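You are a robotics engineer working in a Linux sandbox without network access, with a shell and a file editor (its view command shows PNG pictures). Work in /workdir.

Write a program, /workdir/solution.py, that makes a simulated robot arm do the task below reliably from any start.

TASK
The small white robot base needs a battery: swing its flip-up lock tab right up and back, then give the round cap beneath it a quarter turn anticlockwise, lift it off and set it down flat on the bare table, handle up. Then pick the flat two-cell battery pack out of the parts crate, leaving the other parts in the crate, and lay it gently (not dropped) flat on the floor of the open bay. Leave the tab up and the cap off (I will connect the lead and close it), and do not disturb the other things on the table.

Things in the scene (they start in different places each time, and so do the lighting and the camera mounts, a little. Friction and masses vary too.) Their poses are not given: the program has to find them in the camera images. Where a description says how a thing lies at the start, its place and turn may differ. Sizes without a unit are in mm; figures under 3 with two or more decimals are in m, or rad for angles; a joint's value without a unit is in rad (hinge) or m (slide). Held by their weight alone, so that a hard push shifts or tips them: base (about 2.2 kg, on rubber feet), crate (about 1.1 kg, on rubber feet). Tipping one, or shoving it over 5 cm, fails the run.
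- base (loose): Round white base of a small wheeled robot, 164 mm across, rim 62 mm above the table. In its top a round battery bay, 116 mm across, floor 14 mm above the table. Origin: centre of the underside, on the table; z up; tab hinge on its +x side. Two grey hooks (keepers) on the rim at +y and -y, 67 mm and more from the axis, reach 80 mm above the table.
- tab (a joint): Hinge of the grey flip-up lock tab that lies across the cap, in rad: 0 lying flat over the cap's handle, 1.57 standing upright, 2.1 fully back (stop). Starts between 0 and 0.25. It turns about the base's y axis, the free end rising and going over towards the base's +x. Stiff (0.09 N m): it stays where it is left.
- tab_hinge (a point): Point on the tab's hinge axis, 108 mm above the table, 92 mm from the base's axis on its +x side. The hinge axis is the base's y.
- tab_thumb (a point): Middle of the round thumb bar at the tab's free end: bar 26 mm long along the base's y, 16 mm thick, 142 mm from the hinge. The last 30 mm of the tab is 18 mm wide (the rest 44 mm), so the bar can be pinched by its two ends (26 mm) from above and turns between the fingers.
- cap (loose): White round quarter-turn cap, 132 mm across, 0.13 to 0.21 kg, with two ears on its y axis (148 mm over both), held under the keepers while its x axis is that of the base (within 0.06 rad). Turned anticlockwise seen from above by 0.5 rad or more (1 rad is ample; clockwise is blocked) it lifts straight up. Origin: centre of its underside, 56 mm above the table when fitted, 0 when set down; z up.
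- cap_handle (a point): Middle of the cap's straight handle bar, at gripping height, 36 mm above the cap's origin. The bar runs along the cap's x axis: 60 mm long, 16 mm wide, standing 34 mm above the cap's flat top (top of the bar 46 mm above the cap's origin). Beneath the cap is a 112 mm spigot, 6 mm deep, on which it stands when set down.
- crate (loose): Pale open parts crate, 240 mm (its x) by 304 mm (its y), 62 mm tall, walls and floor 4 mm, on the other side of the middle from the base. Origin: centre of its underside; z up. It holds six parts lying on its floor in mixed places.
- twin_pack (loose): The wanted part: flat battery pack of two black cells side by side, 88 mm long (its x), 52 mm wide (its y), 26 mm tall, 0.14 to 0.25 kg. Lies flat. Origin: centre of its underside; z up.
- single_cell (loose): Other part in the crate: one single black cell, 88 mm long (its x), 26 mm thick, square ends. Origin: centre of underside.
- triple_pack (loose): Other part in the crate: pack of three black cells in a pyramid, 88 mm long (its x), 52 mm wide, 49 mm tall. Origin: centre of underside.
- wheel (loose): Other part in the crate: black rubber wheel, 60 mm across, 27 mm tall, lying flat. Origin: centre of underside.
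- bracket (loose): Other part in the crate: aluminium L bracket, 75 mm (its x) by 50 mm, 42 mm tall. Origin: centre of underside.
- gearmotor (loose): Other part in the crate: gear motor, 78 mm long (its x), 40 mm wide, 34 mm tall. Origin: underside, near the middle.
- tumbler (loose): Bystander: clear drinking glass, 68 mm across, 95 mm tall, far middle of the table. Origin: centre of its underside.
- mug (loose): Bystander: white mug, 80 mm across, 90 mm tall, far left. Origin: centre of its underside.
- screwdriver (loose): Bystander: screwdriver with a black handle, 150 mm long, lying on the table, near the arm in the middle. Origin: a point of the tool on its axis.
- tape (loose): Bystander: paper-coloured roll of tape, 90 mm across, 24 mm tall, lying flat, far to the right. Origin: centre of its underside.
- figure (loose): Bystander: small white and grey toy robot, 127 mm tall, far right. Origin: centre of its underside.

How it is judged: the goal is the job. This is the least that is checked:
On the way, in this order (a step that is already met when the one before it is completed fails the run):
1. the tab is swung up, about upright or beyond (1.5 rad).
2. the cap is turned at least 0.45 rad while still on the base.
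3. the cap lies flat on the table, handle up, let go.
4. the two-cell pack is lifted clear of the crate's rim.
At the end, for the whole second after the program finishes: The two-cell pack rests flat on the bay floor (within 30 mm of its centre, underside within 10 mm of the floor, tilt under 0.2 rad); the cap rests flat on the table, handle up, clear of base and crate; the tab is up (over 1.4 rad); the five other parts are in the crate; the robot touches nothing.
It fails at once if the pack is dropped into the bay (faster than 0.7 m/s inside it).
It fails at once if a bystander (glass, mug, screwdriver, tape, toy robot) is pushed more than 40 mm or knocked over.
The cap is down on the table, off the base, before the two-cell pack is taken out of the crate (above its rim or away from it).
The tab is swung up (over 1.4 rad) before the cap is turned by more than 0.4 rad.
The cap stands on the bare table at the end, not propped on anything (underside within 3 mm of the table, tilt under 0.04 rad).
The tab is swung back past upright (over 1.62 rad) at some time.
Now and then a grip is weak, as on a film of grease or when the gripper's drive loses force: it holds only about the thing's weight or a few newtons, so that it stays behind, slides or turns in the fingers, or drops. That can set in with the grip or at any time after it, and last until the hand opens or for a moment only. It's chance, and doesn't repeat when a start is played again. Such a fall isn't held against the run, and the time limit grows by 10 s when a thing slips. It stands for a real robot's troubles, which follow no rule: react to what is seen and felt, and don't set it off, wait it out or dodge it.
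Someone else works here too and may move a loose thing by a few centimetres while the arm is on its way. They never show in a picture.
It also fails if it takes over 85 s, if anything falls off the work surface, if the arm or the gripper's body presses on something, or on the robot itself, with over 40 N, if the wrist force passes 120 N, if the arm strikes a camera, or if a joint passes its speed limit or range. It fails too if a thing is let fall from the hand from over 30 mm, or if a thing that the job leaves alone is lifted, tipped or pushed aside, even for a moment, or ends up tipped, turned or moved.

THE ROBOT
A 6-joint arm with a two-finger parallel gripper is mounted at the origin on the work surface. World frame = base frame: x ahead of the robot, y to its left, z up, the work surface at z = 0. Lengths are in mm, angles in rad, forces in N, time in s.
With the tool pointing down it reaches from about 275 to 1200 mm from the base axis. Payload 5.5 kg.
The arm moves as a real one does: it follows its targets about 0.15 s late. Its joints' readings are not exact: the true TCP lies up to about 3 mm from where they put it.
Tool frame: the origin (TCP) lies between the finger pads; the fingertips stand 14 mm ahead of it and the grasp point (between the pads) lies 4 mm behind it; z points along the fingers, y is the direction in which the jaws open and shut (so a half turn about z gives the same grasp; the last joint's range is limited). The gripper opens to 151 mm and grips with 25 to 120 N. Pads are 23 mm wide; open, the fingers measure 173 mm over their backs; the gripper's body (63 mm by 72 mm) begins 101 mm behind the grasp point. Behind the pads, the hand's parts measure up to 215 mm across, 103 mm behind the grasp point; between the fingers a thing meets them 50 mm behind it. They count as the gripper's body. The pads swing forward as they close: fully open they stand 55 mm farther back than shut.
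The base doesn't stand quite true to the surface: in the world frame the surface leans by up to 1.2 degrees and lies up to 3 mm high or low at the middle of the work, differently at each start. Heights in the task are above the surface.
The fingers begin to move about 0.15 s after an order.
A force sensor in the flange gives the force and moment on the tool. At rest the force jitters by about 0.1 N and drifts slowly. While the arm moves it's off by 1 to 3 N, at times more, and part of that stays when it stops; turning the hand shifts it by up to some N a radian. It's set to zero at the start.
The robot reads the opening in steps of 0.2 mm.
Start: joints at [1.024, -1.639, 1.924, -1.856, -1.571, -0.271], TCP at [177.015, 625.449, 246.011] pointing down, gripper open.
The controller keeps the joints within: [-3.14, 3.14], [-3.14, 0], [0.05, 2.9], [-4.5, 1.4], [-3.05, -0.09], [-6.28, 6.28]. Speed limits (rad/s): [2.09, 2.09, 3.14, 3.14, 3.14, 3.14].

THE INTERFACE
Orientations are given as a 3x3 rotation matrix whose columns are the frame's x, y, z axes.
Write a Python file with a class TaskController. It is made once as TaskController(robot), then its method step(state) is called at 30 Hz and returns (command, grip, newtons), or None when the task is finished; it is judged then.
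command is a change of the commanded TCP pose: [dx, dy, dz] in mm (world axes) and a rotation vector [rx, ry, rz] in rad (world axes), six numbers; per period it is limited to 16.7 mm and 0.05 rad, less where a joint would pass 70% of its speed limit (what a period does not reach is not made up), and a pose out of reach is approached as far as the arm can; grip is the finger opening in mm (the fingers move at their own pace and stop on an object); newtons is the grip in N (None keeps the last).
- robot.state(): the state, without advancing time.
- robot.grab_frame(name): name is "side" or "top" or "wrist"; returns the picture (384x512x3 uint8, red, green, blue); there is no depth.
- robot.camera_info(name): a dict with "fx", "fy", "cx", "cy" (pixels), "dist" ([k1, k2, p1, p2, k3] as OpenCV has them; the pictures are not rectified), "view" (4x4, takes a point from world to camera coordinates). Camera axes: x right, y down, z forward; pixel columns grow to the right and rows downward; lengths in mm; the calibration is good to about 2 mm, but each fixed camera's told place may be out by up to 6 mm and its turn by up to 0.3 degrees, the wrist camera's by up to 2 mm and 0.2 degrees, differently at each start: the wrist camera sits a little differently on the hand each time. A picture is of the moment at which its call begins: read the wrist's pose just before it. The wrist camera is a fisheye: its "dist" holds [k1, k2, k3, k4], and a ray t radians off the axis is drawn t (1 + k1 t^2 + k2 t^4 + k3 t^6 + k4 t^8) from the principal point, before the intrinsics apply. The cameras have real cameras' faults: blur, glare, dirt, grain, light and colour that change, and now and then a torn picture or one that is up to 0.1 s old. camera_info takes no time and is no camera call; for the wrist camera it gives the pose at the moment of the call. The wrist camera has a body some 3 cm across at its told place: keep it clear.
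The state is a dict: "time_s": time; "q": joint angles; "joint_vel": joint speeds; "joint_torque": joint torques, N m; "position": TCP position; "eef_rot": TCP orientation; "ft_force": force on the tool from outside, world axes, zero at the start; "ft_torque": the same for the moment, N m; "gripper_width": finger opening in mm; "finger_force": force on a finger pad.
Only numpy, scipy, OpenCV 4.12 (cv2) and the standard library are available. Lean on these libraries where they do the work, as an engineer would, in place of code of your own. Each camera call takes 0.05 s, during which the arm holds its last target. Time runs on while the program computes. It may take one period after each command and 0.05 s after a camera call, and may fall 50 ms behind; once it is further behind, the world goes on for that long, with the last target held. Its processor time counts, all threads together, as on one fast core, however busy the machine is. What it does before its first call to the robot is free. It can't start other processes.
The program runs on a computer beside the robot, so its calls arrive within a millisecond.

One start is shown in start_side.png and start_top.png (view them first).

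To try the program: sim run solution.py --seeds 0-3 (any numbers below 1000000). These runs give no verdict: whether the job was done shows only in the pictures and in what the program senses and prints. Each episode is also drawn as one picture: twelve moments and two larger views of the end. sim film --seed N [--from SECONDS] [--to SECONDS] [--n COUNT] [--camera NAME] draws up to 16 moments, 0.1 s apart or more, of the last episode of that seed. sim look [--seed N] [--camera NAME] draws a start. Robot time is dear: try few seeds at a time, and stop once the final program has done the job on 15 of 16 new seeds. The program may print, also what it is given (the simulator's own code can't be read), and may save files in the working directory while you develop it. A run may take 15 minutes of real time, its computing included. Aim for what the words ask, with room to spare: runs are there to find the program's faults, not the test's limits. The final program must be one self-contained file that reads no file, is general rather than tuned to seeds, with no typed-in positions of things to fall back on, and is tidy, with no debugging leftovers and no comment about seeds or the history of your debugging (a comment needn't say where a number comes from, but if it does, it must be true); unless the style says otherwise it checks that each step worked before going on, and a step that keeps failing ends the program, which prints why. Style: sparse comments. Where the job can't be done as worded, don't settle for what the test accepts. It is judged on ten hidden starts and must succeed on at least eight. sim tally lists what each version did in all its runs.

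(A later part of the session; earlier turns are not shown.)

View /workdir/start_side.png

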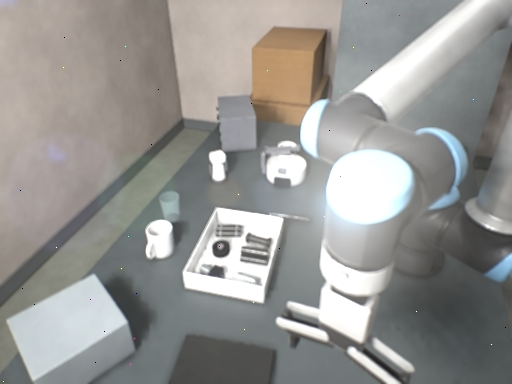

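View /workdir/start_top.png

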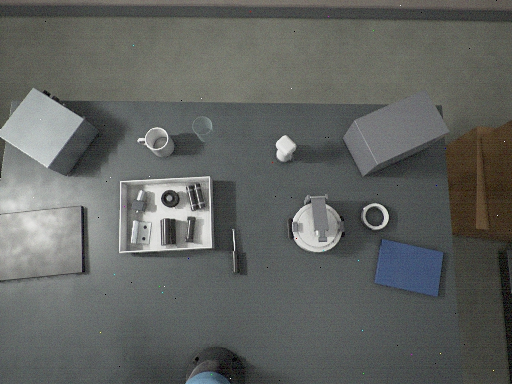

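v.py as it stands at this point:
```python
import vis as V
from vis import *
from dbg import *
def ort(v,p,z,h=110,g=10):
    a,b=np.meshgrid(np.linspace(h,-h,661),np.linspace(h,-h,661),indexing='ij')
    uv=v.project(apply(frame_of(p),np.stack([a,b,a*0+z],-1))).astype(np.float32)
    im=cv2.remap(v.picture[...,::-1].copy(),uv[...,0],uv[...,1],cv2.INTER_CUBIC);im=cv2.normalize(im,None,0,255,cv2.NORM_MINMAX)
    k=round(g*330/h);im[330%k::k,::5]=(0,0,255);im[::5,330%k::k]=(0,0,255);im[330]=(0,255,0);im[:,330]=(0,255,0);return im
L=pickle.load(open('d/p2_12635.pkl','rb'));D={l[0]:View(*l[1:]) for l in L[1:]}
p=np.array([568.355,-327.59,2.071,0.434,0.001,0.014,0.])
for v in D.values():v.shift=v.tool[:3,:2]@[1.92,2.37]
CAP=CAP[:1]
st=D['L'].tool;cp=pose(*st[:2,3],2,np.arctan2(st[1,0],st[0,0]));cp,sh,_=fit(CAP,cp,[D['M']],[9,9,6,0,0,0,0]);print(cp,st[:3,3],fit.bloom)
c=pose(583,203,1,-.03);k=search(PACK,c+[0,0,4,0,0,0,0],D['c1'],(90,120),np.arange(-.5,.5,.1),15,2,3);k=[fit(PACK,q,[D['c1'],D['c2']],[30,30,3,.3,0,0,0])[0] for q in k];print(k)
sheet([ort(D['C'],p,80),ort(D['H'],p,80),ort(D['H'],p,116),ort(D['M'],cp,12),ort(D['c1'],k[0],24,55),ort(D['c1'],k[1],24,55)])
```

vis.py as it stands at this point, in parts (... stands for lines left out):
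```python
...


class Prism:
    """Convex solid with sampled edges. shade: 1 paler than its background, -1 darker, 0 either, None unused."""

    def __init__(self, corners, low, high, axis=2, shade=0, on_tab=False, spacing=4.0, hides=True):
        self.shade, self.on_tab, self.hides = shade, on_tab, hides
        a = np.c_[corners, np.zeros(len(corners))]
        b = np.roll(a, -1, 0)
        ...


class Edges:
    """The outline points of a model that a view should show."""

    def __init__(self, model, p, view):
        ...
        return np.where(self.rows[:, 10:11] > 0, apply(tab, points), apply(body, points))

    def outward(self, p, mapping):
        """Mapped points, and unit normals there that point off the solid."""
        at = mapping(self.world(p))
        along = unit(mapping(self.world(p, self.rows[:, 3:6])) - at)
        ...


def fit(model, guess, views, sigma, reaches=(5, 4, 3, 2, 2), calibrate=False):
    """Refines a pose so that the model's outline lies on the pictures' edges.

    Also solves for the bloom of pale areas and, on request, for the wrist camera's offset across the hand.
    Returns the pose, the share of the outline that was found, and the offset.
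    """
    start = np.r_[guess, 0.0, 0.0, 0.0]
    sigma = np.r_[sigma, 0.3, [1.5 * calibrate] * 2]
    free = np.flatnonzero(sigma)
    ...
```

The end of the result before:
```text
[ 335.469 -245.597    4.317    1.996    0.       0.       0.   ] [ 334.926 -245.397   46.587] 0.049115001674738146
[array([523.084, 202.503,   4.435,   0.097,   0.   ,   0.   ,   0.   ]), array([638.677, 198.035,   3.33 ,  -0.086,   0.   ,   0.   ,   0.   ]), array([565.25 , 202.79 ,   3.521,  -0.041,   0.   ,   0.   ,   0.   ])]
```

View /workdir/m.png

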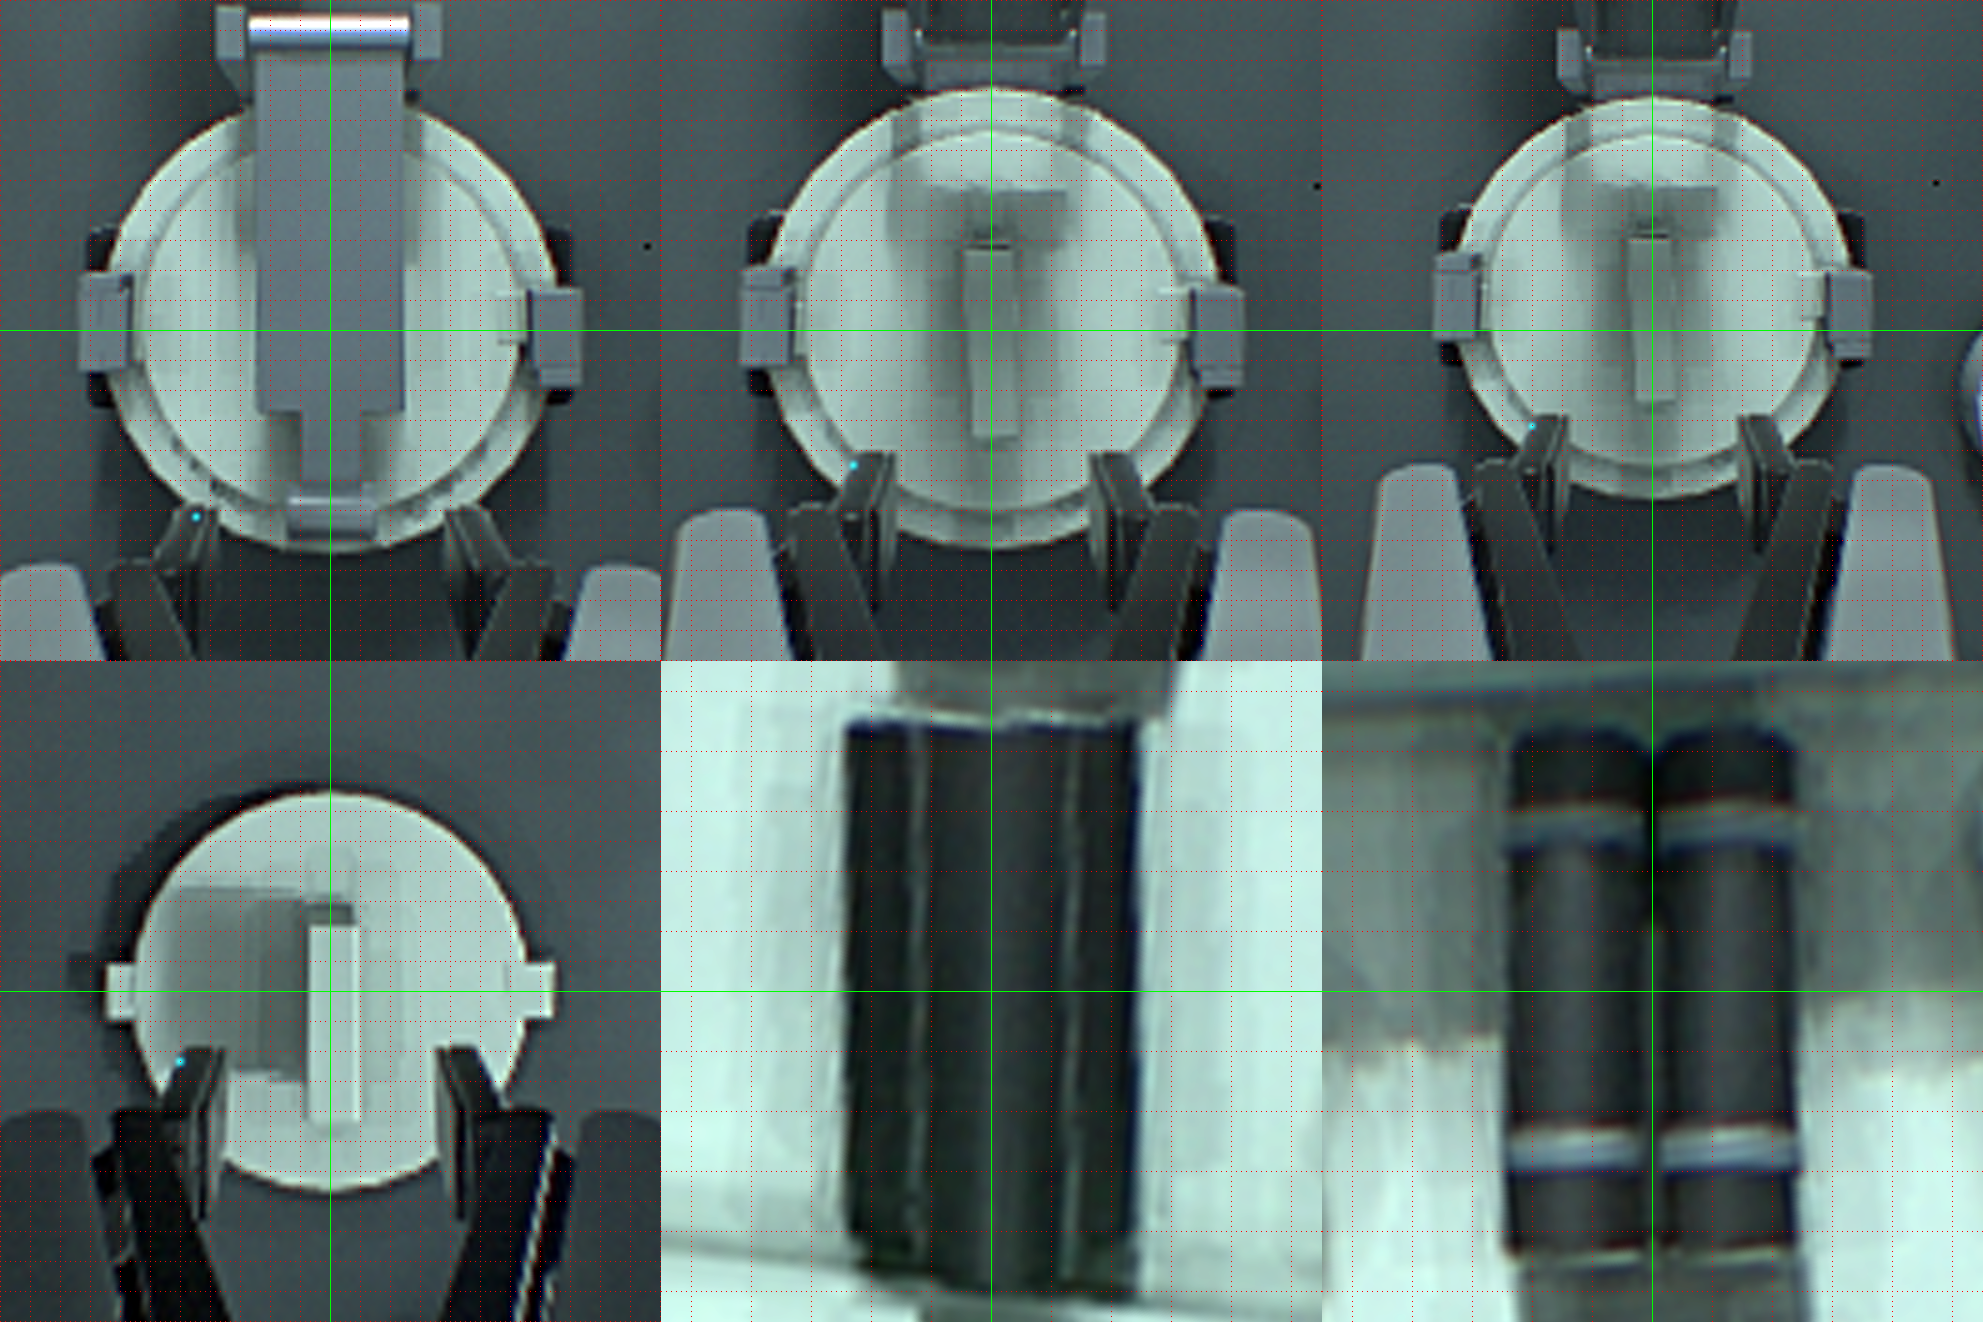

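```bash
cd /workdir; cat > solution.py <<'E'
"""Opens the robot base's battery bay and lays the two-cell pack in it.

Things are found by fitting outline models to picture edges: roughly in the top camera, then closely in the
wrist camera just before each touch. Steps are generators that yield one command per control period.
A pose is [x, y, z, yaw, roll, pitch, tab angle]; the hand points straight down at zero roll and pitch.
"""
from collections import deque

import cv2
import numpy as np
from scipy.spatial.transform import Rotation

cv2.setNumThreads(1)

PERIOD = 1 / 30
X, Y, Z, YAW, ROLL, PITCH, TAB = range(7)

HINGE = np.array([92.0, 0.0, 108.0])
TAB_LENGTH = 142.0
TAB_BACK = 2.05
RIM = 62.0
CAP_SEAT = 56.0
BAY_FLOOR = 14.0
CRATE_FLOOR = 4.0
CRATE_INSIDE = np.array([116.0, 148.0])
STRAP_X = 27.0
THUMB_WIDTH, HANDLE_WIDTH, PACK_WIDTH = 26.0, 16.0, 52.0
CARRY_HEIGHT = 94.0
LOOK_HEIGHT = 155.0
OVER_TAB = 290.0


# ---------------------------------------------------------------- geometry

def pose(point, yaw=0.0, roll=0.0, pitch=0.0):
    return np.array([*point, yaw, roll, pitch, 0.0])


def changed(p, index, value):
    p = p.copy()
    p[index] = value
    return p


def frame(p):
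    (ca, cb, cc), (sa, sb, sc) = np.cos(p[[YAW, PITCH, ROLL]]), np.sin(p[[YAW, PITCH, ROLL]])
    return np.array([[ca * cb, ca * sb * sc - sa * cc, ca * sb * cc + sa * sc, p[X]],
                     [sa * cb, sa * sb * sc + ca * cc, sa * sb * cc - ca * sc, p[Y]],
                     [-sb, cb * sc, cb * cc, p[Z]],
                     [0, 0, 0, 1]])


def apply(T, points):
    return np.asarray(points, float) @ T[:3, :3].T + T[:3, 3]


def unapply(T, points):
    return (points - T[:3, 3]) @ T[:3, :3]


def offset(p, point):
    """The pose moved by a vector given in its own axes."""
    return np.r_[apply(frame(p), point), p[3:]]


def level(p):
    return pose(p[:3], p[YAW])


def tilt(p):
    return np.hypot(p[ROLL], p[PITCH])


def apart(p, q):
    return np.linalg.norm(p[:2] - q[:2])


def wrap(angle, period=2 * np.pi):
    return (angle + period / 2) % period - period / 2


def unit(v):
    return v / (np.linalg.norm(v, axis=-1, keepdims=True) + 1e-9)


def fingertip(width):
    """How far the fingertips stand ahead of the TCP at an opening."""
    return 14.0 - 80.0 + np.sqrt(80.0 ** 2 - (width / 2) ** 2)


def finger_bulge(height):
    """How far a finger's back stands out from its pad, at a height above the tip."""
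    return np.interp(height, [36, 43, 59, 70], [11, 20, 30, 37])


# ---------------------------------------------------------------- outline models

class Prism:
    """Convex solid with sampled edges.

    shade: 1 paler than its background, -1 darker, 0 either, None only hides other edges.
    """

    def __init__(self, corners, low, high, axis=2, shade=0, on_tab=False, spacing=4.0, hides=True, only_along=None):
        self.shade, self.on_tab, self.hides = shade, on_tab, hides
        a = np.c_[corners, np.zeros(len(corners))]
        b = np.roll(a, -1, 0)
        up = np.array([0.0, 0.0, 1.0])
        sides = unit(np.cross(b - a, up))
        samples = []
        for i, side in enumerate(sides):
            for start, end, other in ((a[i] + low * up, b[i] + low * up, -up),
                                      (a[i] + high * up, b[i] + high * up, up),
                                      (a[i] + low * up, a[i] + high * up, sides[i - 1])):
                n = round(np.linalg.norm(end - start) / spacing)
                samples += [(start + (k + 0.5) / n * (end - start), unit(end - start), side, other) for k in range(n)]
        samples = np.roll(samples, axis + 1, 2)
        if only_along is not None:
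            samples = samples[abs(samples[:, 1, only_along]) > 0.9]
        self.points, self.tangents, self.face1, self.face2 = samples.transpose(1, 0, 2)
        self.normals = np.roll(np.vstack([sides, up, -up]), axis + 1, 1)
        self.offsets = np.r_[(sides * a).sum(1), high, -low]

    def outline(self, eye):
        ray = eye - self.points
        return ((ray * self.face1).sum(1) > 0) != ((ray * self.face2).sum(1) > 0)

    def covers(self, points, eye):
        rate = (eye - points) @ self.normals.T + 1e-9
        t = (self.offsets - 0.3 - points @ self.normals.T) / rate
        return np.where(rate < 0, t, 0).max(1).clip(0) < np.where(rate > 0, t, 1).min(1)


def box(x, y, z, **options):
    x, y = sorted(x), sorted(y)
    return Prism([(x[0], y[0]), (x[1], y[0]), (x[1], y[1]), (x[0], y[1])], *z, **options)


def cylinder(radius, low, high, centre=(0, 0), **options):
    t = np.linspace(0, 2 * np.pi, max(12, int(radius * 1.1)), endpoint=False)
    return Prism(centre + radius * np.c_[np.cos(t), np.sin(t)], low, high, **options)


SIDES = (-1, 1)
BASE_DISC = [cylinder(82, RIM - 1, RIM, shade=1), cylinder(82, 6, RIM - 2, shade=None)]
BASE = (BASE_DISC
        + [box((-14 * s, 19 * s), (67 * s, 83 * s), (76, 80)) for s in SIDES]
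        + [box((85, 100), (25 * s, 33 * s), (108, 116)) for s in SIDES]
        + [box((-112, 0), (-22, 22), (-3, 3), on_tab=True),
           box((-112, -20), (-22, 22), (-16, -2), on_tab=True),
           box((-TAB_LENGTH, -110), (-9, 9), (-3, 3), on_tab=True),
           cylinder(8, -13, 13, (0, -TAB_LENGTH), axis=1, on_tab=True),
           cylinder(6, -25, 25, axis=1, on_tab=True)])
CAP = ([cylinder(66, 6, 12, shade=1), box((-30, 30), (-8, 8), (12, 46), only_along=0)]
       + [box((-9, 9), (64 * s, 74 * s), (11, 14), shade=1, spacing=2.5) for s in SIDES])
CRATE = [box((-120, 120), (-152, 152), (RIM - 1, RIM), shade=1, spacing=8, hides=False)]
PACK = ([cylinder(13, -44, 44, (13 * s, 13), axis=0, shade=-1) for s in SIDES]
        + [box((-46, 46), (-4, 4), (0, 24), shade=None)]
        + [box(((STRAP_X - 3) * e, (STRAP_X + 3) * e), (6 * s, 20 * s), (25.9, 26), shade=1, hides=False, only_along=1)
           for s in SIDES for e in SIDES])
PACK_BULK = box((-50, 50), (-30, 30), (0, 28))


def link_frames(p):
    T = frame(p)
    return T, T @ frame(pose(HINGE, pitch=p[TAB]))


class Edges:
    """The outline points of a model that a view should show."""

    def __init__(self, model, p, view, behind_hand=False):
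        links = link_frames(p)
        eyes = [unapply(T, view.eye) for T in links]
        rows = []
        for i, solid in enumerate(model):
            if solid.shade is not None:
                m = solid.outline(eyes[solid.on_tab])
                rows.append(np.c_[solid.points[m], solid.tangents[m], solid.face1[m] + solid.face2[m],
                                  np.tile([solid.shade, solid.on_tab, i], (m.sum(), 1))])
        self.rows = np.vstack(rows)
        world = self.world(p)
        seen = view.sees(world) | behind_hand
        local = [unapply(T, world) for T in links]
        for i, solid in enumerate(model):
            if solid.hides:
                seen &= ~solid.covers(local[solid.on_tab], eyes[solid.on_tab]) | (self.rows[:, 11] == i)
        self.rows = self.rows[seen]
        self.shade, self.on_tab = self.rows[:, 9], self.rows[:, 10] > 0

    def world(self, p, shift=0.0):
        body, tab = link_frames(p)
        points = self.rows[:, :3] + shift
        return np.where(self.rows[:, 10:11] > 0, apply(tab, points), apply(body, points))

    def outward(self, p, mapping):
        """Mapped points, and unit normals there that point off the solid."""
        at = mapping(self.world(p))
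        normal = unit(mapping(self.world(p, self.rows[:, 3:6])) - at)[:, ::-1] * (1, -1)
        out = mapping(self.world(p, self.rows[:, 6:9])) - at
        return at, normal * np.sign((normal * out).sum(1))[:, None]


# ---------------------------------------------------------------- vision

class View:
    """A picture with its camera model and the hand that may block it."""

    def __init__(self, picture, info, state, camera_offset=(0.0, 0.0)):
        self.log = cv2.GaussianBlur(np.log(picture.mean(2, dtype=np.float32) + 30), (0, 0), 0.6)
        self.info = info
        self.wrist = len(info["dist"]) == 4
        self.tool = np.eye(4)
        self.tool[:3, :3], self.tool[:3, 3] = state["eef_rot"], state["position"]
        self.width = state["gripper_width"]
        self.held_pack = None
        self.shift = self.tool[:3, :2] @ camera_offset * self.wrist
        self.eye = unapply(info["view"], np.zeros(3)) + self.shift

    def project(self, points):
        c = apply(self.info["view"], points - self.shift)
        k = self.info["dist"]
        if self.wrist:
            r = np.hypot(c[..., 0], c[..., 1]) + 1e-9
            t = np.arctan2(r, c[..., 2])
            scale = t * np.polyval([*k[::-1], 1], t * t) / r
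            u, v = c[..., 0] * scale, c[..., 1] * scale
        else:
            x, y = c[..., 0] / c[..., 2], c[..., 1] / c[..., 2]
            r2 = x * x + y * y
            scale = np.polyval([k[4], k[1], k[0], 1], r2)
            u = x * scale + 2 * k[2] * x * y + k[3] * (r2 + 2 * x * x)
            v = y * scale + 2 * k[3] * x * y + k[2] * (r2 + 2 * y * y)
        return np.stack([self.info["fx"] * u + self.info["cx"], self.info["fy"] * v + self.info["cy"]], -1)

    def sample(self, uv):
        uv = uv.astype(np.float32)
        return cv2.remap(self.log, uv[..., 0], uv[..., 1], cv2.INTER_CUBIC, borderMode=cv2.BORDER_REPLICATE)

    def sees(self, points):
        """False where the hand or its load is in front of a point."""
        seen = np.ones(points.shape[:-1], bool)
        if self.wrist:
            eye = unapply(self.tool, self.eye)
            ray = unapply(self.tool, points) - eye
            tip, half = fingertip(self.width) + 3, self.width / 2
            for x, z_max, y_min, y_max in ((13, tip, half - 2, half + 16), (-13, tip, half - 2, half + 16),
                                           (13, tip - 38, half - 2, half + 30), (13, tip - 75, half - 18, half),
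                                           (24, tip - 58, half + 12, half + 40), (13, -95, 0, half + 40)):
                t = (x - eye[0]) / np.minimum(ray[..., 0], -1e-6)
                y, z = abs(eye[1] + t * ray[..., 1]), eye[2] + t * ray[..., 2]
                seen &= ~((t < 1) & (z < z_max) & (y >= y_min) & (y < y_max))
        if self.held_pack is not None:
            T = frame(self.held_pack)
            seen &= ~PACK_BULK.covers(unapply(T, points.reshape(-1, 3)), unapply(T, self.eye)).reshape(seen.shape)
        return seen

    def onto_plane(self, points, z):
        return (self.eye + (points - self.eye) * ((z - self.eye[2]) / (points[:, 2:] - self.eye[2])))[:, :2]

    def slopes(self, centre, half, z, step):
        """World points of a level grid, and the gradient of the picture rectified onto it."""
        x, y = (c + np.arange(-h, h + step, step) for c, h in zip(centre, half))
        grid = np.stack(np.broadcast_arrays(x[:, None], y[None, :], z), -1)
        image = cv2.GaussianBlur(self.sample(self.project(grid)), (0, 0), 0.8)
        return grid, np.stack(np.gradient(image), -1)


def edge_strength(slope):
    return slope / (abs(slope) + 0.04)


def evidence(edges, p, view):
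    """How much of an edge the picture has, -1 to 1, at each outline point."""
    if len(edges.rows) == 0:
        return np.zeros(0)
    at, normal = edges.outward(p, view.project)
    inside, outside = view.sample(np.stack([at - normal, at + normal]))
    slope = (inside - outside) / 2
    return edge_strength(np.where(edges.shade == 0, abs(slope), slope * edges.shade))


def search(model, guess, view, reach, turns, height, step, count=1):
    """The best distinct places and turns of a model's outline within reach of a guess."""
    z = guess[Z] + height
    outlines = []
    for turn in turns:
        p = changed(guess, YAW, guess[YAW] + turn)
        edges = Edges(model, p, view, behind_hand=True)
        at, normal = edges.outward(p, lambda points: view.onto_plane(points, z))
        outlines.append((p, np.rint((at - p[:2]) / step).astype(int), normal * edges.shade[:, None]))
    margin = max(abs(cells).max() for _, cells, _ in outlines)
    grid, slopes = view.slopes(guess[:2], np.add(reach, (margin * step,) * 2), z, step)
    slopes *= view.sees(grid)[..., None] / -(np.linalg.norm(slopes, axis=2, keepdims=True) + 0.04)
    found = []
    for p, cells, normal in outlines:
        template = np.zeros((2 * margin + 1, 2 * margin + 1, 2), np.float32)
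        np.add.at(template, tuple((cells + margin).T), normal / len(cells))
        scores = cv2.matchTemplate(slopes, template, cv2.TM_CCORR)
        for _ in range(count):
            _, score, _, (j, i) = cv2.minMaxLoc(scores)
            found.append((score, np.r_[grid[i + margin, j + margin, :2], p[2:]]))
            cv2.circle(scores, (j, i), int(25 / step), -1, -1)
    best = []
    for _, p in sorted(found, key=lambda f: -f[0]):
        if all(apart(p, q) > 25 for q in best):
            best.append(p)
    return best[:count]


def best_turn(model, p, view, span):
    edges = Edges(model, p, view)
    return max((changed(p, YAW, p[YAW] + turn) for turn in np.arange(-span, span + 0.01, 0.03)),
               key=lambda q: evidence(edges, q, view).sum())


def best_tab(p, view, low, high):
    def score(q):
        edges = Edges(BASE, q, view)
        return evidence(edges, q, view)[edges.on_tab].sum() / (edges.on_tab.sum() + 10)
    return max((changed(p, TAB, angle) for angle in np.arange(low, high + 0.01, 0.04)), key=score)


def match(edges, p, view, reach):
    """The nearest strong picture edge along each outline normal."""
    at, normal = edges.outward(p, view.project)
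    steps = np.arange(-reach - 1, reach + 1.01, 0.5)
    profile = view.sample(at[:, None] + steps[:, None] * normal[:, None])
    slope = profile[:, :-2] - profile[:, 2:]
    steps = steps[2:-2]
    shade = edges.shade[:, None]
    strength = np.where(shade == 0, abs(slope), slope * shade)
    left, mid, right = strength[:, :-2], strength[:, 1:-1], strength[:, 2:]
    peaks = np.where((mid >= left) & (mid > right) & (mid > 0.012), mid, 0)
    pick = np.arange(len(at)), (np.sqrt(peaks) * np.exp(-(steps / reach) ** 2)).argmax(1)
    vertex = 0.25 * (right - left)[pick] / np.maximum((2 * mid - left - right)[pick], 1e-6)
    target = at + (steps[pick[1]] + vertex.clip(-0.25, 0.25))[:, None] * normal
    return target, normal, edge_strength(peaks[pick]), np.sign(slope[:, 1:-1][pick])


def fit(model, guess, views, sigma, camera_sigma=0.0):
    """Refines a pose so that the model's outline lies on the pictures' edges.

    sigma is the pose's uncertainty; roll and pitch are drawn towards level. The bloom of pale areas is solved
    for as well, and on request the wrist camera's offset across the hand.
    Returns the pose, the share of the outline that was found, and that offset.
    """
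    q = np.r_[guess, 0.0, 0.0, 0.0]
    prior = changed(q, [ROLL, PITCH], 0.0)
    sigma = np.r_[sigma, 0.3, camera_sigma, camera_sigma]
    free = np.flatnonzero(sigma)
    nudges = np.diag([0.1, 0.1, 0.1, 1e-3, 1e-3, 1e-3, 1e-3, 0.1, 0.1, 0.1])[free]

    def as_seen(q, view):
        return np.r_[q[:3] - view.tool[:3, :2] @ q[8:], q[3:7]]

    def errors(q):
        return np.concatenate([((view.project(edges.world(as_seen(q, view))) - target) * normal).sum(1) + q[7] * sign
                               for view, edges, target, normal, _, sign in matches])

    for reach in (6, 4, 3, 2.5, 2, 2):
        outlines = [(view, Edges(model, as_seen(q, view), view)) for view in views]
        matches = [(view, edges, *match(edges, as_seen(q, view), view, reach))
                   for view, edges in outlines if len(edges.rows) > 15]
        if not matches:
            return guess, 0.0, np.zeros(2)
        strength = np.concatenate([m[4] for m in matches])
        error = errors(q)
        J = np.stack([(errors(q + nudge) - error) / nudge.sum() for nudge in nudges], 1)
        move = np.zeros(len(free))
        for _ in range(4):
            weight = strength / (1 + ((error + J @ move) / (0.25 * reach)) ** 2)
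            move = np.linalg.solve(J.T * weight @ J + np.diag(sigma[free] ** -2.0),
                                   -J.T * weight @ error - (q - prior)[free] / sigma[free] ** 2)
        q[free] += move
    return q[:7], np.mean((strength > 0) & (abs(error + J @ move) < 0.8)), q[8:]


def strap_contrast(p, view):
    """How much paler than its cells a pack's two straps are. Only the two-cell pack has them."""
    points = np.array([[(e * (STRAP_X + d), s * y, 13 + np.sqrt(13 ** 2 - (y - 13) ** 2))
                        for s in SIDES for y in range(5, 22, 2)] for e in SIDES for d in (-8, 0, 8)])
    values = view.sample(view.project(apply(frame(p), points))).reshape(2, 3, -1)
    return (values[:, 1] - values[:, ::2].max(1)).mean()


def find_pack(view, guess, reach, span, heights, sigma):
    """The two-cell pack near a guess, or None."""
    best, best_score = None, 0.0
    for height in heights:
        start = changed(guess, Z, height)
        for p in search(PACK, start, view, reach, np.arange(-span, span, 0.1), 18, 2.5, count=3):
            p, share, _ = fit(PACK, p, [view], sigma)
            contrast = strap_contrast(p, view)
            score = share * min(contrast, 0.25)
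            if share > 0.45 and contrast > 0.06 and score > best_score:
                best, best_score = p, score
    return best


def find_cap(view, guess, reach, heights, sigma):
    """The cap near a guess, or None."""
    best, best_share = None, 0.5
    for height in heights:
        for p in search(CAP[:1], changed(guess, Z, height), view, reach, [0.0], 12, 2.5, count=2):
            p, _, _ = fit(CAP[:1], p, [view], changed(sigma, YAW, 0))
            p, share, _ = fit(CAP, best_turn(CAP, p, view, np.pi / 2), [view], sigma)
            if share > best_share:
                best, best_share = p, share
    return best


def bare_spot(top, base):
    """A place for the cap: bare table within easy reach, on the side of the base away from the hinge."""
    step = 4.0
    grid, slopes = top.slopes(base[:2], (440, 440), base[Z], step)
    edges = (np.linalg.norm(slopes, axis=2) > 0.035).astype(np.uint8)
    _, labels, stats, _ = cv2.connectedComponentsWithStats(edges)
    specks = stats[:, cv2.CC_STAT_AREA] < 20
    room = cv2.distanceTransform((specks[labels] | (edges == 0)).astype(np.uint8), cv2.DIST_L2, 5) * step
    _, labels, stats, _ = cv2.connectedComponentsWithStats((room > 40).astype(np.uint8))
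    table = labels == 1 + stats[1:, cv2.CC_STAT_AREA].argmax()
    local = unapply(frame(base), grid)
    distance = np.linalg.norm(local, axis=2)
    allowed = (table & (room > 85) & (distance > 205) & (local[..., 0] < -0.25 * distance)
               & (np.hypot(grid[..., 0], grid[..., 1]) > 350) & (grid[..., 0] > 150))
    if not allowed.any():
        return None
    merit = np.where(allowed, np.minimum(room, 135) - 0.25 * distance, -np.inf)
    return grid[np.unravel_index(merit.argmax(), merit.shape)]


# ---------------------------------------------------------------- motion

class Failed(Exception):
    """A step did not work."""


class Arm:
    """Smooth, force-guarded motion of the commanded hand pose."""

    def __init__(self, state):
        self.forces = deque(maxlen=8)
        self.sense(state)
        self.target = self.actual(0.0)
        self.opening, self.newtons = state["gripper_width"], 40.0
        self.held_width = None

    def sense(self, state):
        self.state = state
        self.force, self.width = np.asarray(state["ft_force"]), state["gripper_width"]
        self.forces.append(self.force)

    def actual(self, near_yaw):
        yaw, pitch, roll = Rotation.from_matrix(self.state["eef_rot"] * np.array([1, -1, -1])).as_euler("ZYX")
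        return pose(self.state["position"], near_yaw + wrap(yaw - near_yaw), roll, pitch)

    def command(self, target):
        turn = Rotation.from_matrix(frame(target)[:3, :3] @ frame(self.target)[:3, :3].T).as_rotvec()
        change = np.r_[target[:3] - self.target[:3], turn]
        self.target = changed(target, TAB, 0.0)
        return change

    def wait(self, seconds):
        for _ in range(round(seconds / PERIOD)):
            yield np.zeros(6)

    def settle(self):
        yield from self.wait(0.15)
        for _ in range(20):
            if abs(self.state["joint_vel"]).max() < 0.012:
                break
            yield np.zeros(6)

    def halt(self):
        """Brings the target back to where the lagging arm is."""
        here = self.actual(self.target[YAW])
        while (size := self.periods_to(here)) > 1:
            yield self.command(self.target + (here - self.target) / size)
        yield self.command(here)

    def periods_to(self, target):
        change = target - self.target
        return max(np.linalg.norm(change[:3]) / 14, np.linalg.norm(change[3:6]) / 0.045)

    def check_hold(self):
        if self.held_width is not None and abs(self.width - self.held_width) > 3.5:
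            raise Failed(f"the grip slipped (opening {self.width:.0f} mm)")

    def follow(self, path, seconds, limit=25.0, give=0.0):
        """Runs along path(0..1), giving way to side forces by up to `give` mm."""
        rest = self.rest_force if give else self.force
        given = np.zeros(3)
        n = int(seconds / PERIOD) + 1
        for u in np.arange(1, n + 1) / n:
            push = self.force - rest
            if np.linalg.norm(push) > limit:
                yield from self.halt()
                raise Failed(f"the hand met {np.linalg.norm(push):.0f} N")
            self.check_hold()
            excess = push - push.clip(-2.5, 2.5)
            given = (given + (0.4 * excess).clip(-5, 5) * PERIOD).clip(-give, give)
            target = path(u * u * (3 - 2 * u))
            yield self.command(np.r_[target[:3] + given, target[3:]])

    def move(self, target, speed=300.0, limit=25.0, give=0.0):
        start = self.target
        distance, turn = np.linalg.norm(target[:3] - start[:3]), np.linalg.norm(target[3:6] - start[3:6])
        seconds = max(1.5 * distance / speed, np.sqrt(6 * distance / 1500), 1.5 * turn / 1.35, np.sqrt(turn))
        yield from self.follow(lambda u: start + u * (target - start), seconds, limit, give)

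    def rise_to(self, z, **options):
        if z > self.target[Z]:
            yield from self.move(changed(self.target, Z, z), **options)

    def feel(self, target, speed, newtons):
        """Creeps towards a target; stops and returns True on touching something."""
        start = self.target
        n = int(np.linalg.norm(target[:3] - start[:3]) / speed / PERIOD) + 1
        direction = unit(target[:3] - start[:3])
        for u in np.r_[np.arange(1, n + 1) / n, np.ones(4)]:
            if (self.forces[0] - self.force) @ direction > newtons:
                yield from self.halt()
                return True
            self.check_hold()
            yield self.command(start + u * (target - start))
        return False

    def fingers(self, opening):
        self.opening = opening
        yield from self.wait(0.25)
        for _ in range(45):
            before = self.width
            yield from self.wait(2 * PERIOD)
            if abs(self.width - before) < 0.25:
                break

    def grip(self, width, newtons):
        yield from self.settle()
        self.rest_force, self.newtons = self.force, newtons
        yield from self.fingers(0.0)
        if abs(self.width - width + 1) > 4:
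            raise Failed(f"the fingers closed to {self.width:.0f} mm instead of {width:.0f}")
        self.held_width = self.width

    def release(self, opening):
        self.held_width = None
        yield from self.fingers(opening)


# ---------------------------------------------------------------- the job

class TaskController:
    def __init__(self, robot):
        self.robot = robot
        self.arm = None
        self.job = self.run()
        self.camera_offset = np.zeros(2)
        self.top = self.base = self.crate = None
        self.base_views = []
        self.tab_range = (0.0, 0.28)
        self.cap_turn = 0.0
        self.cap_left_at = self.pack_left_at = None

    def step(self, state):
        if self.arm is None:
            self.arm = Arm(state)
        self.arm.sense(state)
        command = next(self.job, None)
        return None if command is None else (command, self.arm.opening, self.arm.newtons)

    def run(self):
        for name, step in (("finding the base and crate", self.survey), ("sighting the base", self.sight_base),
                           ("raising the tab", self.raise_tab), ("taking the cap off", self.remove_cap),
                           ("putting the pack in", self.load_pack)):
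            for _ in range(4):
                try:
                    yield from step()
                    break
                except Failed as reason:
                    print(f"{self.arm.state['time_s']:.1f} s, {name}: {reason}")
                    yield from self.back_off()
            else:
                print(f"Stopped: {name} kept failing.")
                return
        print("Done: the pack lies in the bay, the tab is up and the cap is on the table.")

    def back_off(self):
        arm = self.arm
        yield from arm.halt()
        if arm.opening == 0:
            yield from arm.release(max(arm.width, arm.held_width or 0) + (8 if arm.width > 40 else 20))
        try:
            yield from arm.move(offset(arm.target, (0, 0, 45)), speed=120, limit=35)
        except Failed as reason:
            print(f"backing off: {reason}")

    def look(self, camera="wrist"):
        yield from self.arm.settle()
        info, state = self.robot.camera_info(camera), self.robot.state()
        a, b, c = (self.robot.grab_frame(camera) for _ in range(3))
        median = np.maximum(np.minimum(a, b), np.minimum(np.maximum(a, b), c))
        return View(median, info, state, self.camera_offset)

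    def travel(self, target):
        """Goes up before crossing to a pose, and down only while crossing clear of the base."""
        yield from self.arm.rise_to(min(target[Z], self.base[Z] + LOOK_HEIGHT) - 30)
        yield from self.arm.move(target, speed=380)

    def survey(self):
        self.top = yield from self.look("top")
        middle, reach = pose((550, 0, 0)), (260, 520)
        start = search(CRATE, middle, self.top, reach, np.arange(-np.pi / 2, np.pi / 2, 0.06), RIM, 6.0)[0]
        self.crate, crate_share, _ = fit(CRATE, start, [self.top], (20, 20, 0, 0.1, 0, 0, 0))
        bases = [fit(BASE, best_turn(BASE, changed(p, TAB, 0.12), self.top, np.pi), [self.top],
                     (10, 10, 0, 0.1, 0, 0, 0.05))
                 for p in search(BASE_DISC, middle, self.top, reach, [0.0], RIM, 3.0, count=4)
                 if apart(p, self.crate) > 190]
        if crate_share < 0.5 or not bases:
            raise Failed("they are not in the top camera's picture")
        self.base = max(bases, key=lambda b: b[1])[0]

    def over_base(self, x, z, turn=0.0):
        return pose(apply(frame(self.base), (x, 0, z)), self.base[YAW] + turn)

    def update_base(self, view, calibrate=False):
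        """Finds the base anew and pools the views since it last moved. Returns whether it has moved."""
        sigma = (30, 30, 4, 0.3, 0.012, 0.012, 0.3)
        p = search(BASE_DISC, self.base, view, (70, 70), [0.0], RIM, 2.0)[0]
        p, _, _ = fit(BASE_DISC, p, [view], (10, 10, 3, 0, 0, 0, 0))
        p = best_tab(best_turn(BASE, p, view, 0.45), view, *self.tab_range)
        p, share, _ = fit(BASE, p, [view], sigma)
        if share < 0.4:
            raise Failed("the base is not to be seen")
        moved = apart(p, self.base) > 8 or abs(p[YAW] - self.base[YAW]) > 0.08
        self.base_views = ([] if moved else self.base_views[-2:]) + [view]
        if len(self.base_views) > 1:
            p, _, shift = fit(BASE, p, self.base_views, sigma, camera_sigma=1.5 * calibrate)
            if calibrate:
                self.camera_offset = shift
                for seen in self.base_views:
                    seen.shift = seen.tool[:3, :2] @ shift
        self.base = p
        return moved

    def watch_base(self, station):
        """Looks at the base from station() until it is where it was expected."""
        for _ in range(3):
            yield from self.arm.move(station())
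            view = yield from self.look()
            if not self.update_base(view):
                return
        raise Failed("the base keeps moving")

    def sight_base(self):
        """Two views a quarter turn apart also give the wrist camera's true place on the hand."""
        self.arm.opening, self.base_views = 70.0, []
        for x, turn in ((-20, np.pi / 2), (-50, 0.0)):
            yield from self.arm.move(self.over_base(x, 215, turn), speed=400)
            view = yield from self.look()
            self.update_base(view, calibrate=True)
        if len(self.base_views) < 2:
            raise Failed("the base has been moved")

    def at_thumb(self, angle, above=0.0):
        """The hand's pose that holds the thumb bar near the fingertips."""
        thumb = apply(link_frames(changed(self.base, TAB, angle))[1], (-TAB_LENGTH, 0, 0))
        return pose(thumb + (0, 0, 1 + above), self.base[YAW])

    def raise_tab(self):
        arm = self.arm
        arm.opening = 50.0
        if self.tab_range[1] > 0.3:
            yield from self.check_tab()
            if self.base[TAB] > TAB_BACK - 0.15:
                return
            yield from arm.move(changed(self.at_thumb(self.base[TAB]), Z, arm.target[Z]))
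        yield from self.watch_base(lambda: self.at_thumb(self.base[TAB], above=38))
        start = self.base[TAB]
        if (yield from arm.feel(self.at_thumb(start), 50, 6)):
            raise Failed("the fingers came down on something")
        self.base_views, self.tab_range = [], (max(start - 0.1, 0), TAB_BACK + 0.05)
        yield from arm.grip(THUMB_WIDTH, 25)
        yield from arm.follow(lambda u: self.at_thumb(start + u * (TAB_BACK - start)),
                              0.8 + 1.6 * (TAB_BACK - start), limit=35, give=8)
        yield from arm.settle()
        arm.check_hold()
        self.base[TAB], self.tab_range = TAB_BACK, (TAB_BACK - 0.4, TAB_BACK + 0.05)
        yield from arm.release(50)
        yield from self.check_tab()
        if self.base[TAB] < TAB_BACK - 0.15:
            raise Failed(f"the tab stands at {self.base[TAB]:.2f} rad")

    def check_tab(self):
        yield from self.arm.rise_to(self.base[Z] + OVER_TAB)
        yield from self.arm.move(self.over_base(-50, OVER_TAB))
        self.update_base((yield from self.look()))
        self.tab_range = (self.base[TAB] - 0.08, self.base[TAB] + 0.08)

    def take(self, grasp, width, opening, newtons, approach):
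        """Comes in along the hand's axis and grips."""
        arm = self.arm
        arm.opening = opening
        yield from arm.move(offset(grasp, (0, 0, approach)), speed=200)
        yield from arm.settle()
        if (yield from arm.feel(grasp, 45, 6)):
            raise Failed("the fingers came down on something")
        yield from arm.grip(width, newtons)

    def set_down(self, target, early, late):
        """Lowers the load until it is felt to rest, between `early` mm above the target and `late` below."""
        arm = self.arm
        if (yield from arm.feel(offset(target, (0, 0, early)), 40, 6)):
            return False
        return (yield from arm.feel(offset(target, (0, 0, -late)), 10, 3))

    def remove_cap(self):
        arm, grasp_height = self.arm, 31.0
        if self.cap_left_at is None:
            yield from self.unlock_cap(grasp_height)
        else:
            cap = yield from self.locate_cap()
            if self.cap_is_down(cap):
                return
            yield from self.take(offset(cap, (0, 0, grasp_height)), HANDLE_WIDTH, 44, 45, 35)
        spot = bare_spot(self.top, self.base)
        if spot is None:
            raise Failed("there is no bare table for the cap")
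        try:
            if (yield from arm.feel(offset(arm.target, (0, 0, 8)), 20, 14)):
                raise Failed("the cap is stuck")
            height = self.base[Z] + CARRY_HEIGHT + grasp_height
            yield from arm.rise_to(max(height, arm.target[Z] + 25), speed=150)
            self.cap_left_at = arm.target
            yield from arm.move(pose((*spot[:2], height), arm.target[YAW]))
            down = pose(spot + (0, 0, grasp_height), arm.target[YAW])
            yield from arm.move(offset(down, (0, 0, 32)))
            yield from arm.settle()
            yield from self.set_down(down, 6, 12)
        finally:
            if self.cap_left_at is not None:
                self.cap_left_at = arm.actual(arm.target[YAW])
        yield from arm.release(44)
        if not self.cap_is_down((yield from self.locate_cap())):
            raise Failed("the cap does not lie flat on the bare table")

    def unlock_cap(self, grasp_height):
        """Grips the handle and completes the quarter turn."""
        arm = self.arm
        arm.opening = 44.0
        yield from self.watch_base(lambda: self.over_base(-25, LOOK_HEIGHT, self.cap_turn))
        self.base_views = []
        yield from self.take(self.over_base(0, CAP_SEAT + grasp_height, self.cap_turn), HANDLE_WIDTH, 44, 45, 35)
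        try:
            yield from arm.move(changed(arm.target, YAW, self.base[YAW] + np.pi / 2), limit=35, give=3)
            yield from arm.settle()
        finally:
            self.cap_turn = arm.actual(arm.target[YAW])[YAW] - self.base[YAW]
        arm.check_hold()

    def locate_cap(self):
        arm, left = self.arm, self.cap_left_at
        arm.opening = 70.0
        near_base = apart(left, self.base) < 190
        yield from arm.rise_to(self.base[Z] + 110)
        yield from arm.move(offset(pose((*left[:2], self.base[Z]), left[YAW]), (-30, 0, LOOK_HEIGHT)))
        view = yield from self.look()
        heights = self.base[Z] + np.array([0, 30, RIM] if near_base else [0])
        sigma = np.array([20, 20, 15, 0.2, 0.3, 0.3, 0])
        cap = find_cap(view, level(left), (110, 110), heights, sigma)
        if cap is None:
            if apart(left, self.base) < 60:
                return self.over_base(0, RIM - 2, left[YAW] - self.base[YAW])
            raise Failed("the cap is not to be seen, handle up")
        if not self.cap_is_down(cap):
            yield from arm.move(offset(level(cap), (-10, 45, 110)))
            second = yield from self.look()
            cap, _, _ = fit(CAP, cap, [view, second], sigma)
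        self.cap_left_at = cap
        return cap if tilt(cap) > 0.08 else level(cap)

    def cap_is_down(self, cap):
        in_crate = abs(unapply(frame(self.crate), cap[:3])[:2]) < CRATE_INSIDE + 90
        return (tilt(cap) < 0.08 and abs(cap[Z] - self.base[Z]) < 12 and apart(cap, self.base) > 180
                and not in_crate.all())

    def load_pack(self):
        arm = self.arm
        pack = yield from (self.pick_out_pack() if self.pack_left_at is None else self.locate_pack())
        if self.pack_is_in(pack):
            return
        grasp, opening = self.plan_pack_grasp(pack)
        grasp_height = unapply(frame(pack), grasp[:3])[2]
        yield from self.take(grasp, PACK_WIDTH, opening, 45, 45)
        try:
            yield from arm.rise_to(max(self.base[Z], self.crate[Z], pack[Z] - 60) + CARRY_HEIGHT + grasp_height,
                                   speed=150)
            yield from self.carry_to_bay(grasp_height)
            if not (yield from self.set_down(self.over_base(0, BAY_FLOOR + grasp_height), 9, 8)):
                raise Failed("the pack did not come to rest on the bay floor")
        finally:
            self.pack_left_at = arm.actual(arm.target[YAW])
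        yield from arm.release(PACK_WIDTH + 7)
        if not self.pack_is_in((yield from self.locate_pack())):
            raise Failed("the pack does not lie flat in the bay")

    def update_crate(self, view):
        start = search(CRATE, self.crate, view, (70, 70), np.arange(-0.3, 0.31, 0.05), RIM, 4.0)[0]
        crate, share, _ = fit(CRATE, start, [view], (20, 20, 6, 0.1, 0.012, 0.012, 0))
        if share < 0.5:
            raise Failed("the crate is not to be seen")
        self.crate = crate

    def pick_out_pack(self):
        """Finds the pack among the parts, then looks again from just above it until it stays put."""
        arm, sigma = self.arm, (20, 20, 1.5, 0.2, 0, 0, 0)
        arm.opening = 90.0
        yield from self.travel(offset(level(self.crate), (-85, 0, LOOK_HEIGHT)))
        pack = None
        for _ in range(4):
            view = yield from self.look()
            self.update_crate(view)
            found = find_pack(view, self.crate, (100, 135), np.pi / 2, [self.crate[Z] + CRATE_FLOOR], sigma)
            if found is None:
                raise Failed("the two-cell pack is not to be seen in the crate")
            floor = offset(self.crate, (*unapply(frame(self.crate), found[:3])[:2], CRATE_FLOOR))
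            found, _, _ = fit(PACK, changed(level(found), Z, floor[Z]), [view], sigma)
            if pack is not None and apart(found, pack) < 6:
                return found
            pack = found
            yield from arm.move(offset(pack, (-35, 0, 95)))
        raise Failed("the pack keeps moving")

    def locate_pack(self):
        """Finds the pack near where the hand lost it or let it go."""
        arm, left = self.arm, self.pack_left_at
        yield from arm.rise_to(self.base[Z] + 115, speed=150)
        arm.opening = 90.0
        yield from arm.move(offset(pose((*left[:2], self.base[Z]), left[YAW]), (-60, 0, LOOK_HEIGHT)))
        view = yield from self.look()
        sigma = (20, 20, 12, 0.2, 0.2, 0.2, 0)
        pack = find_pack(view, level(left), (20, 20), 0.3, [self.base[Z] + BAY_FLOOR], sigma)
        if pack is not None and self.pack_is_in(pack):
            return pack
        pack = find_pack(view, level(left), (130, 130), np.pi / 2, self.base[Z] + np.array([2, 32, RIM]), sigma)
        if pack is None:
            self.pack_left_at = None if apart(left, self.crate) < 200 else left
            raise Failed("the pack is not to be seen")
        yield from arm.move(changed(offset(level(pack), (-15, 0, 0)), Z, max(pack[Z] + 80, self.base[Z] + 115)))
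        second = yield from self.look()
        pack, _, _ = fit(PACK, pack, [view, second], sigma)
        self.pack_left_at = pack
        return pack if tilt(pack) > 0.1 else level(pack)

    def pack_is_in(self, pack):
        return apart(pack, self.base) < 20 and pack[Z] - self.base[Z] < BAY_FLOOR + 9 and tilt(pack) < 0.17

    def plan_pack_grasp(self, pack):
        """The deepest grasp, and its opening, at which the fingers' backs clear the crate's walls."""
        crate = frame(self.crate)
        for tips, gap, lean in ((4, 5, 0), (6, 4, 0), (7, 3.5, 0.06), (7, 3.5, 0.12), (8, 3, 0.18)):
            opening = PACK_WIDTH + 2 * gap
            options = []
            for s in SIDES:
                grasp = offset(changed(offset(pack, (0, 0, 13)), ROLL, pack[ROLL] + s * lean),
                               (0, 0, tips - 13 + fingertip(PACK_WIDTH)))
                depth = self.crate[Z] + RIM - grasp[Z]
                half = opening / 2 + finger_bulge(depth + fingertip(opening))
                backs = apply(frame(grasp), [(13 * e, half * f, depth) for e in SIDES for f in SIDES])
                options.append(((CRATE_INSIDE - abs(unapply(crate, backs)[:, :2])).min(), grasp))
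            room, grasp = max(options, key=lambda option: option[0])
            if room > 2 or (abs(unapply(crate, pack[:3])[:2]) > CRATE_INSIDE).any():
                break
        self.pack_lean = grasp[ROLL] - pack[ROLL]
        return grasp, opening

    def carry_to_bay(self, grasp_height):
        """Comes to the bay from the side away from the tab, checking on the way that the base is still there."""
        arm, height = self.arm, CARRY_HEIGHT + grasp_height
        local = unapply(frame(self.base), arm.target[:3])
        if local[0] > 20 and abs(local[1]) > 100:
            yield from arm.move(offset(self.over_base(-40, height), (0, np.sign(local[1]) * 165, 0)), speed=380)
        self.base_views = []
        for x in (-75, 0):
            yield from arm.move(self.over_base(x, height), speed=380)
            view = yield from self.look()
            arm.check_hold()
            view.held_pack = offset(arm.target, (0, 0, -grasp_height))
            self.update_base(view)
        yield from arm.move(self.over_base(0, height))
        yield from arm.move(self.over_base(0, RIM + 12 + grasp_height))
        yield from arm.settle()
E
cat > dev_tail.py <<'E'

# ---- dev wrapper
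import pickle,time
np.set_printoptions(precision=2,suppress=True,linewidth=150)
_TC=TaskController;_V=View;_fit=fit;LOG={'views':[],'fits':[],'tr':[]};CT=[0]
class View(_V):
    def __init__(s,*a):
        super().__init__(*a);s.n=len(LOG['views']);LOG['views'].append(a)
def fit(model,guess,views,sigma,**k):
    r=_fit(model,guess,views,sigma,**k)
    nm=[n for n in ('BASE','CAP','CRATE','PACK') if globals()[n] is model]
    if nm:LOG['fits'].append((nm[0],[v.n for v in views],r,CT[0],strap_contrast(r[0],views[-1]) if nm[0]=='PACK' else 0))
    return r
class TaskController(_TC):
    def step(s,st):
        if s.arm is None:s.id='%d'%abs(s.robot.camera_info('top')['view'][0,3]*100);print('id',s.id)
        CT[0]=st['time_s']
        try:r=super().step(st)
        except Exception:
            import traceback;print(traceback.format_exc());r=None
        LOG['tr'].append(np.r_[st['time_s'],st['position'],s.arm.target[:4],st['ft_force'],st['gripper_width'],s.arm.opening,st['finger_force']])
        if 'inject' in globals() and r is not None:r=inject(s,st,r)
        if r is None or (st['time_s']>82 and not hasattr(s,'sv')):
            s.sv=1;print('cam',s.camera_offset);pickle.dump(LOG,open(f'd/r_{s.id}.pkl','wb'))
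        return r
    def plan_pack_grasp(s,pack):
        r=super().plan_pack_grasp(pack);print('pack in crate',unapply(frame(s.crate),pack[:3]),round(pack[3]-s.crate[3],2),'grasp',r[0]-pack,r[1]);return r
E
cat > v.py <<'E'
import solution as V
from solution import *
import pickle,time
np.set_printoptions(precision=3,suppress=True,linewidth=160)
P={'14935':[511.6,351.5,10,-.51,0,0,.27],'12635':[569.3,-327.3,2.6,.43,0,0,0],'16246':[496.7,271.8,3.2,-.42,0,0,.2]}
for f in P:
    L=pickle.load(open(f'd/p2_{f}.pkl','rb'));D={l[0]:View(*l[1:]) for l in L[1:]}
    S=[30,30,6,.3,.012,.012,.3]
    p,sh,o=fit(BASE,np.array(P[f]),[D[k] for k in 'AB'],S,1.5);print(p,sh,o)
    D={l[0]:View(*l[1:],o) for l in L[1:]}
    for ks in ('C','ABC','G','H','GH','J','N'):
        q=p.copy();q[TAB]=p[TAB] if 'C' in ks else 2;q,sh,_=fit(BASE,q,[D[k] for k in ks],S);print('  ',ks,q,sh)
    t=time.time();print('spot',bare_spot(D['top'],p),time.time()-t)
    v=D['M'];g=pose(v.tool[:3,3],np.arctan2(v.tool[1,0],v.tool[0,0]));c=find_cap(v,g,(110,110),[p[2]],np.array([20,20,15,.2,.3,.3,0]));print('cap',c,unapply(D['L'].tool,c[:3]),time.time()-t)
    t=time.time();cr=search(CRATE,pose((550,0,0)),D['top'],(260,520),np.arange(-np.pi/2,np.pi/2,.06),RIM,6.)[0];print(cr,time.time()-t)
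    t=time.time();k=find_pack(D['c1'],cr,(100,135),np.pi/2,[4],(20,20,1.5,.2,0,0,0));print(k,strap_contrast(k,D['c1']),time.time()-t)
E
python3 v.py
```

```text
[511.887 352.706   9.079  -0.496   0.016   0.005   0.261] 0.7367521367521368 [1.536 0.449]
   C [511.827 352.453   9.306  -0.49    0.019   0.004   0.19 ] 0.8648648648648649
   ABC [511.697 352.962   8.734  -0.493   0.021   0.01    0.238] 0.782608695652174
   G [513.727 353.956  13.512  -0.515   0.011  -0.005   1.986] 0.86
   H [512.676 353.567  10.34   -0.514   0.014   0.007   1.962] 0.8162544169611308
   GH [512.812 353.62   10.745  -0.514   0.012   0.005   1.959] 0.8141135972461274
   J [513.482 353.318  10.265  -0.523   0.006  -0.006   1.98 ] 0.7228915662650602
   N [512.816 353.699  10.95   -0.513   0.016   0.006   1.971] 0.8169491525423729
spot [291.887 316.706   9.079] 0.041460514068603516
cap [335.186 265.628   8.798   1.037   0.009   0.008   0.   ] [ 0.836 -0.086 45.863] 0.44602370262145996
[ 530.    -124.       0.       0.049    0.       0.       0.   ] 1.4848525524139404
[ 582.276 -125.919    3.804    0.053    0.       0.       0.   ] 0.34183592 0.7591352462768555
[ 568.598 -327.318    2.861    0.436    0.002    0.005    0.001] 0.9128787878787878 [1.752 2.071]
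   C [ 568.397 -327.295    1.458    0.437   -0.001    0.007    0.065] 0.8778625954198473
   ABC [ 568.469 -327.369    2.584    0.438    0.001    0.008   -0.001] 0.9074299634591961
   G [ 569.628 -327.502    2.006    0.427   -0.001    0.003    2.008] 0.9096989966555183
   H [ 568.927 -327.353    1.379    0.426   -0.       0.01     2.003] 0.8964285714285715
   GH [ 569.059 -327.505    1.41     0.427   -0.001    0.009    2.004] 0.9119170984455959
   J [ 568.617 -326.642    0.202    0.416   -0.002    0.006    2.022] 0.736
   N [ 568.973 -327.376    0.556    0.427    0.001    0.006    2.017] 0.9063545150501672
spot [ 392.598 -127.318    2.861] 0.015016317367553711
cap [ 335.148 -245.465    5.644    1.996    0.018    0.012    0.   ] [-0.168  0.176 40.943] 0.24428319931030273
[578.    212.      0.     -0.011   0.      0.      0.   ] 1.2812120914459229
[639.389 198.176   2.884  -0.085   0.      0.      0.   ] 0.43558264 0.8528587818145752
[497.683 272.91    3.823  -0.42    0.017  -0.003   0.188] 0.8481675392670157 [ 2.201 -0.169]
   C [497.685 272.751   4.99   -0.417   0.019  -0.008   0.067] 0.8650519031141869
   ABC [497.638 273.092   3.963  -0.418   0.02   -0.002   0.174] 0.8582949308755761
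   G [499.482 274.193   5.202  -0.437   0.007  -0.005   1.971] 0.8666666666666667
   H [499.315 274.085   5.041  -0.436   0.011  -0.003   1.973] 0.8515901060070671
   GH [499.556 274.091   5.299  -0.436   0.011  -0.007   1.973] 0.846815834767642
   J [499.568 274.25    5.293  -0.435  -0.008  -0.007   1.93 ] 0.7235772357723578
   N [500.19  275.289   4.869  -0.432   0.014   0.001   1.972] 0.847457627118644
spot [277.683 308.91    3.823] 0.022816181182861328
cap [336.233 207.135   4.077   1.119  -0.003   0.002   0.   ] [ 2.059  0.569 45.035] 0.3538167476654053
[ 524.    -208.       0.      -0.071    0.       0.       0.   ] 1.4438586235046387
[ 566.556 -334.76     4.342   -0.102    0.       0.       0.   ] 0.0953714 0.7991714477539062
```

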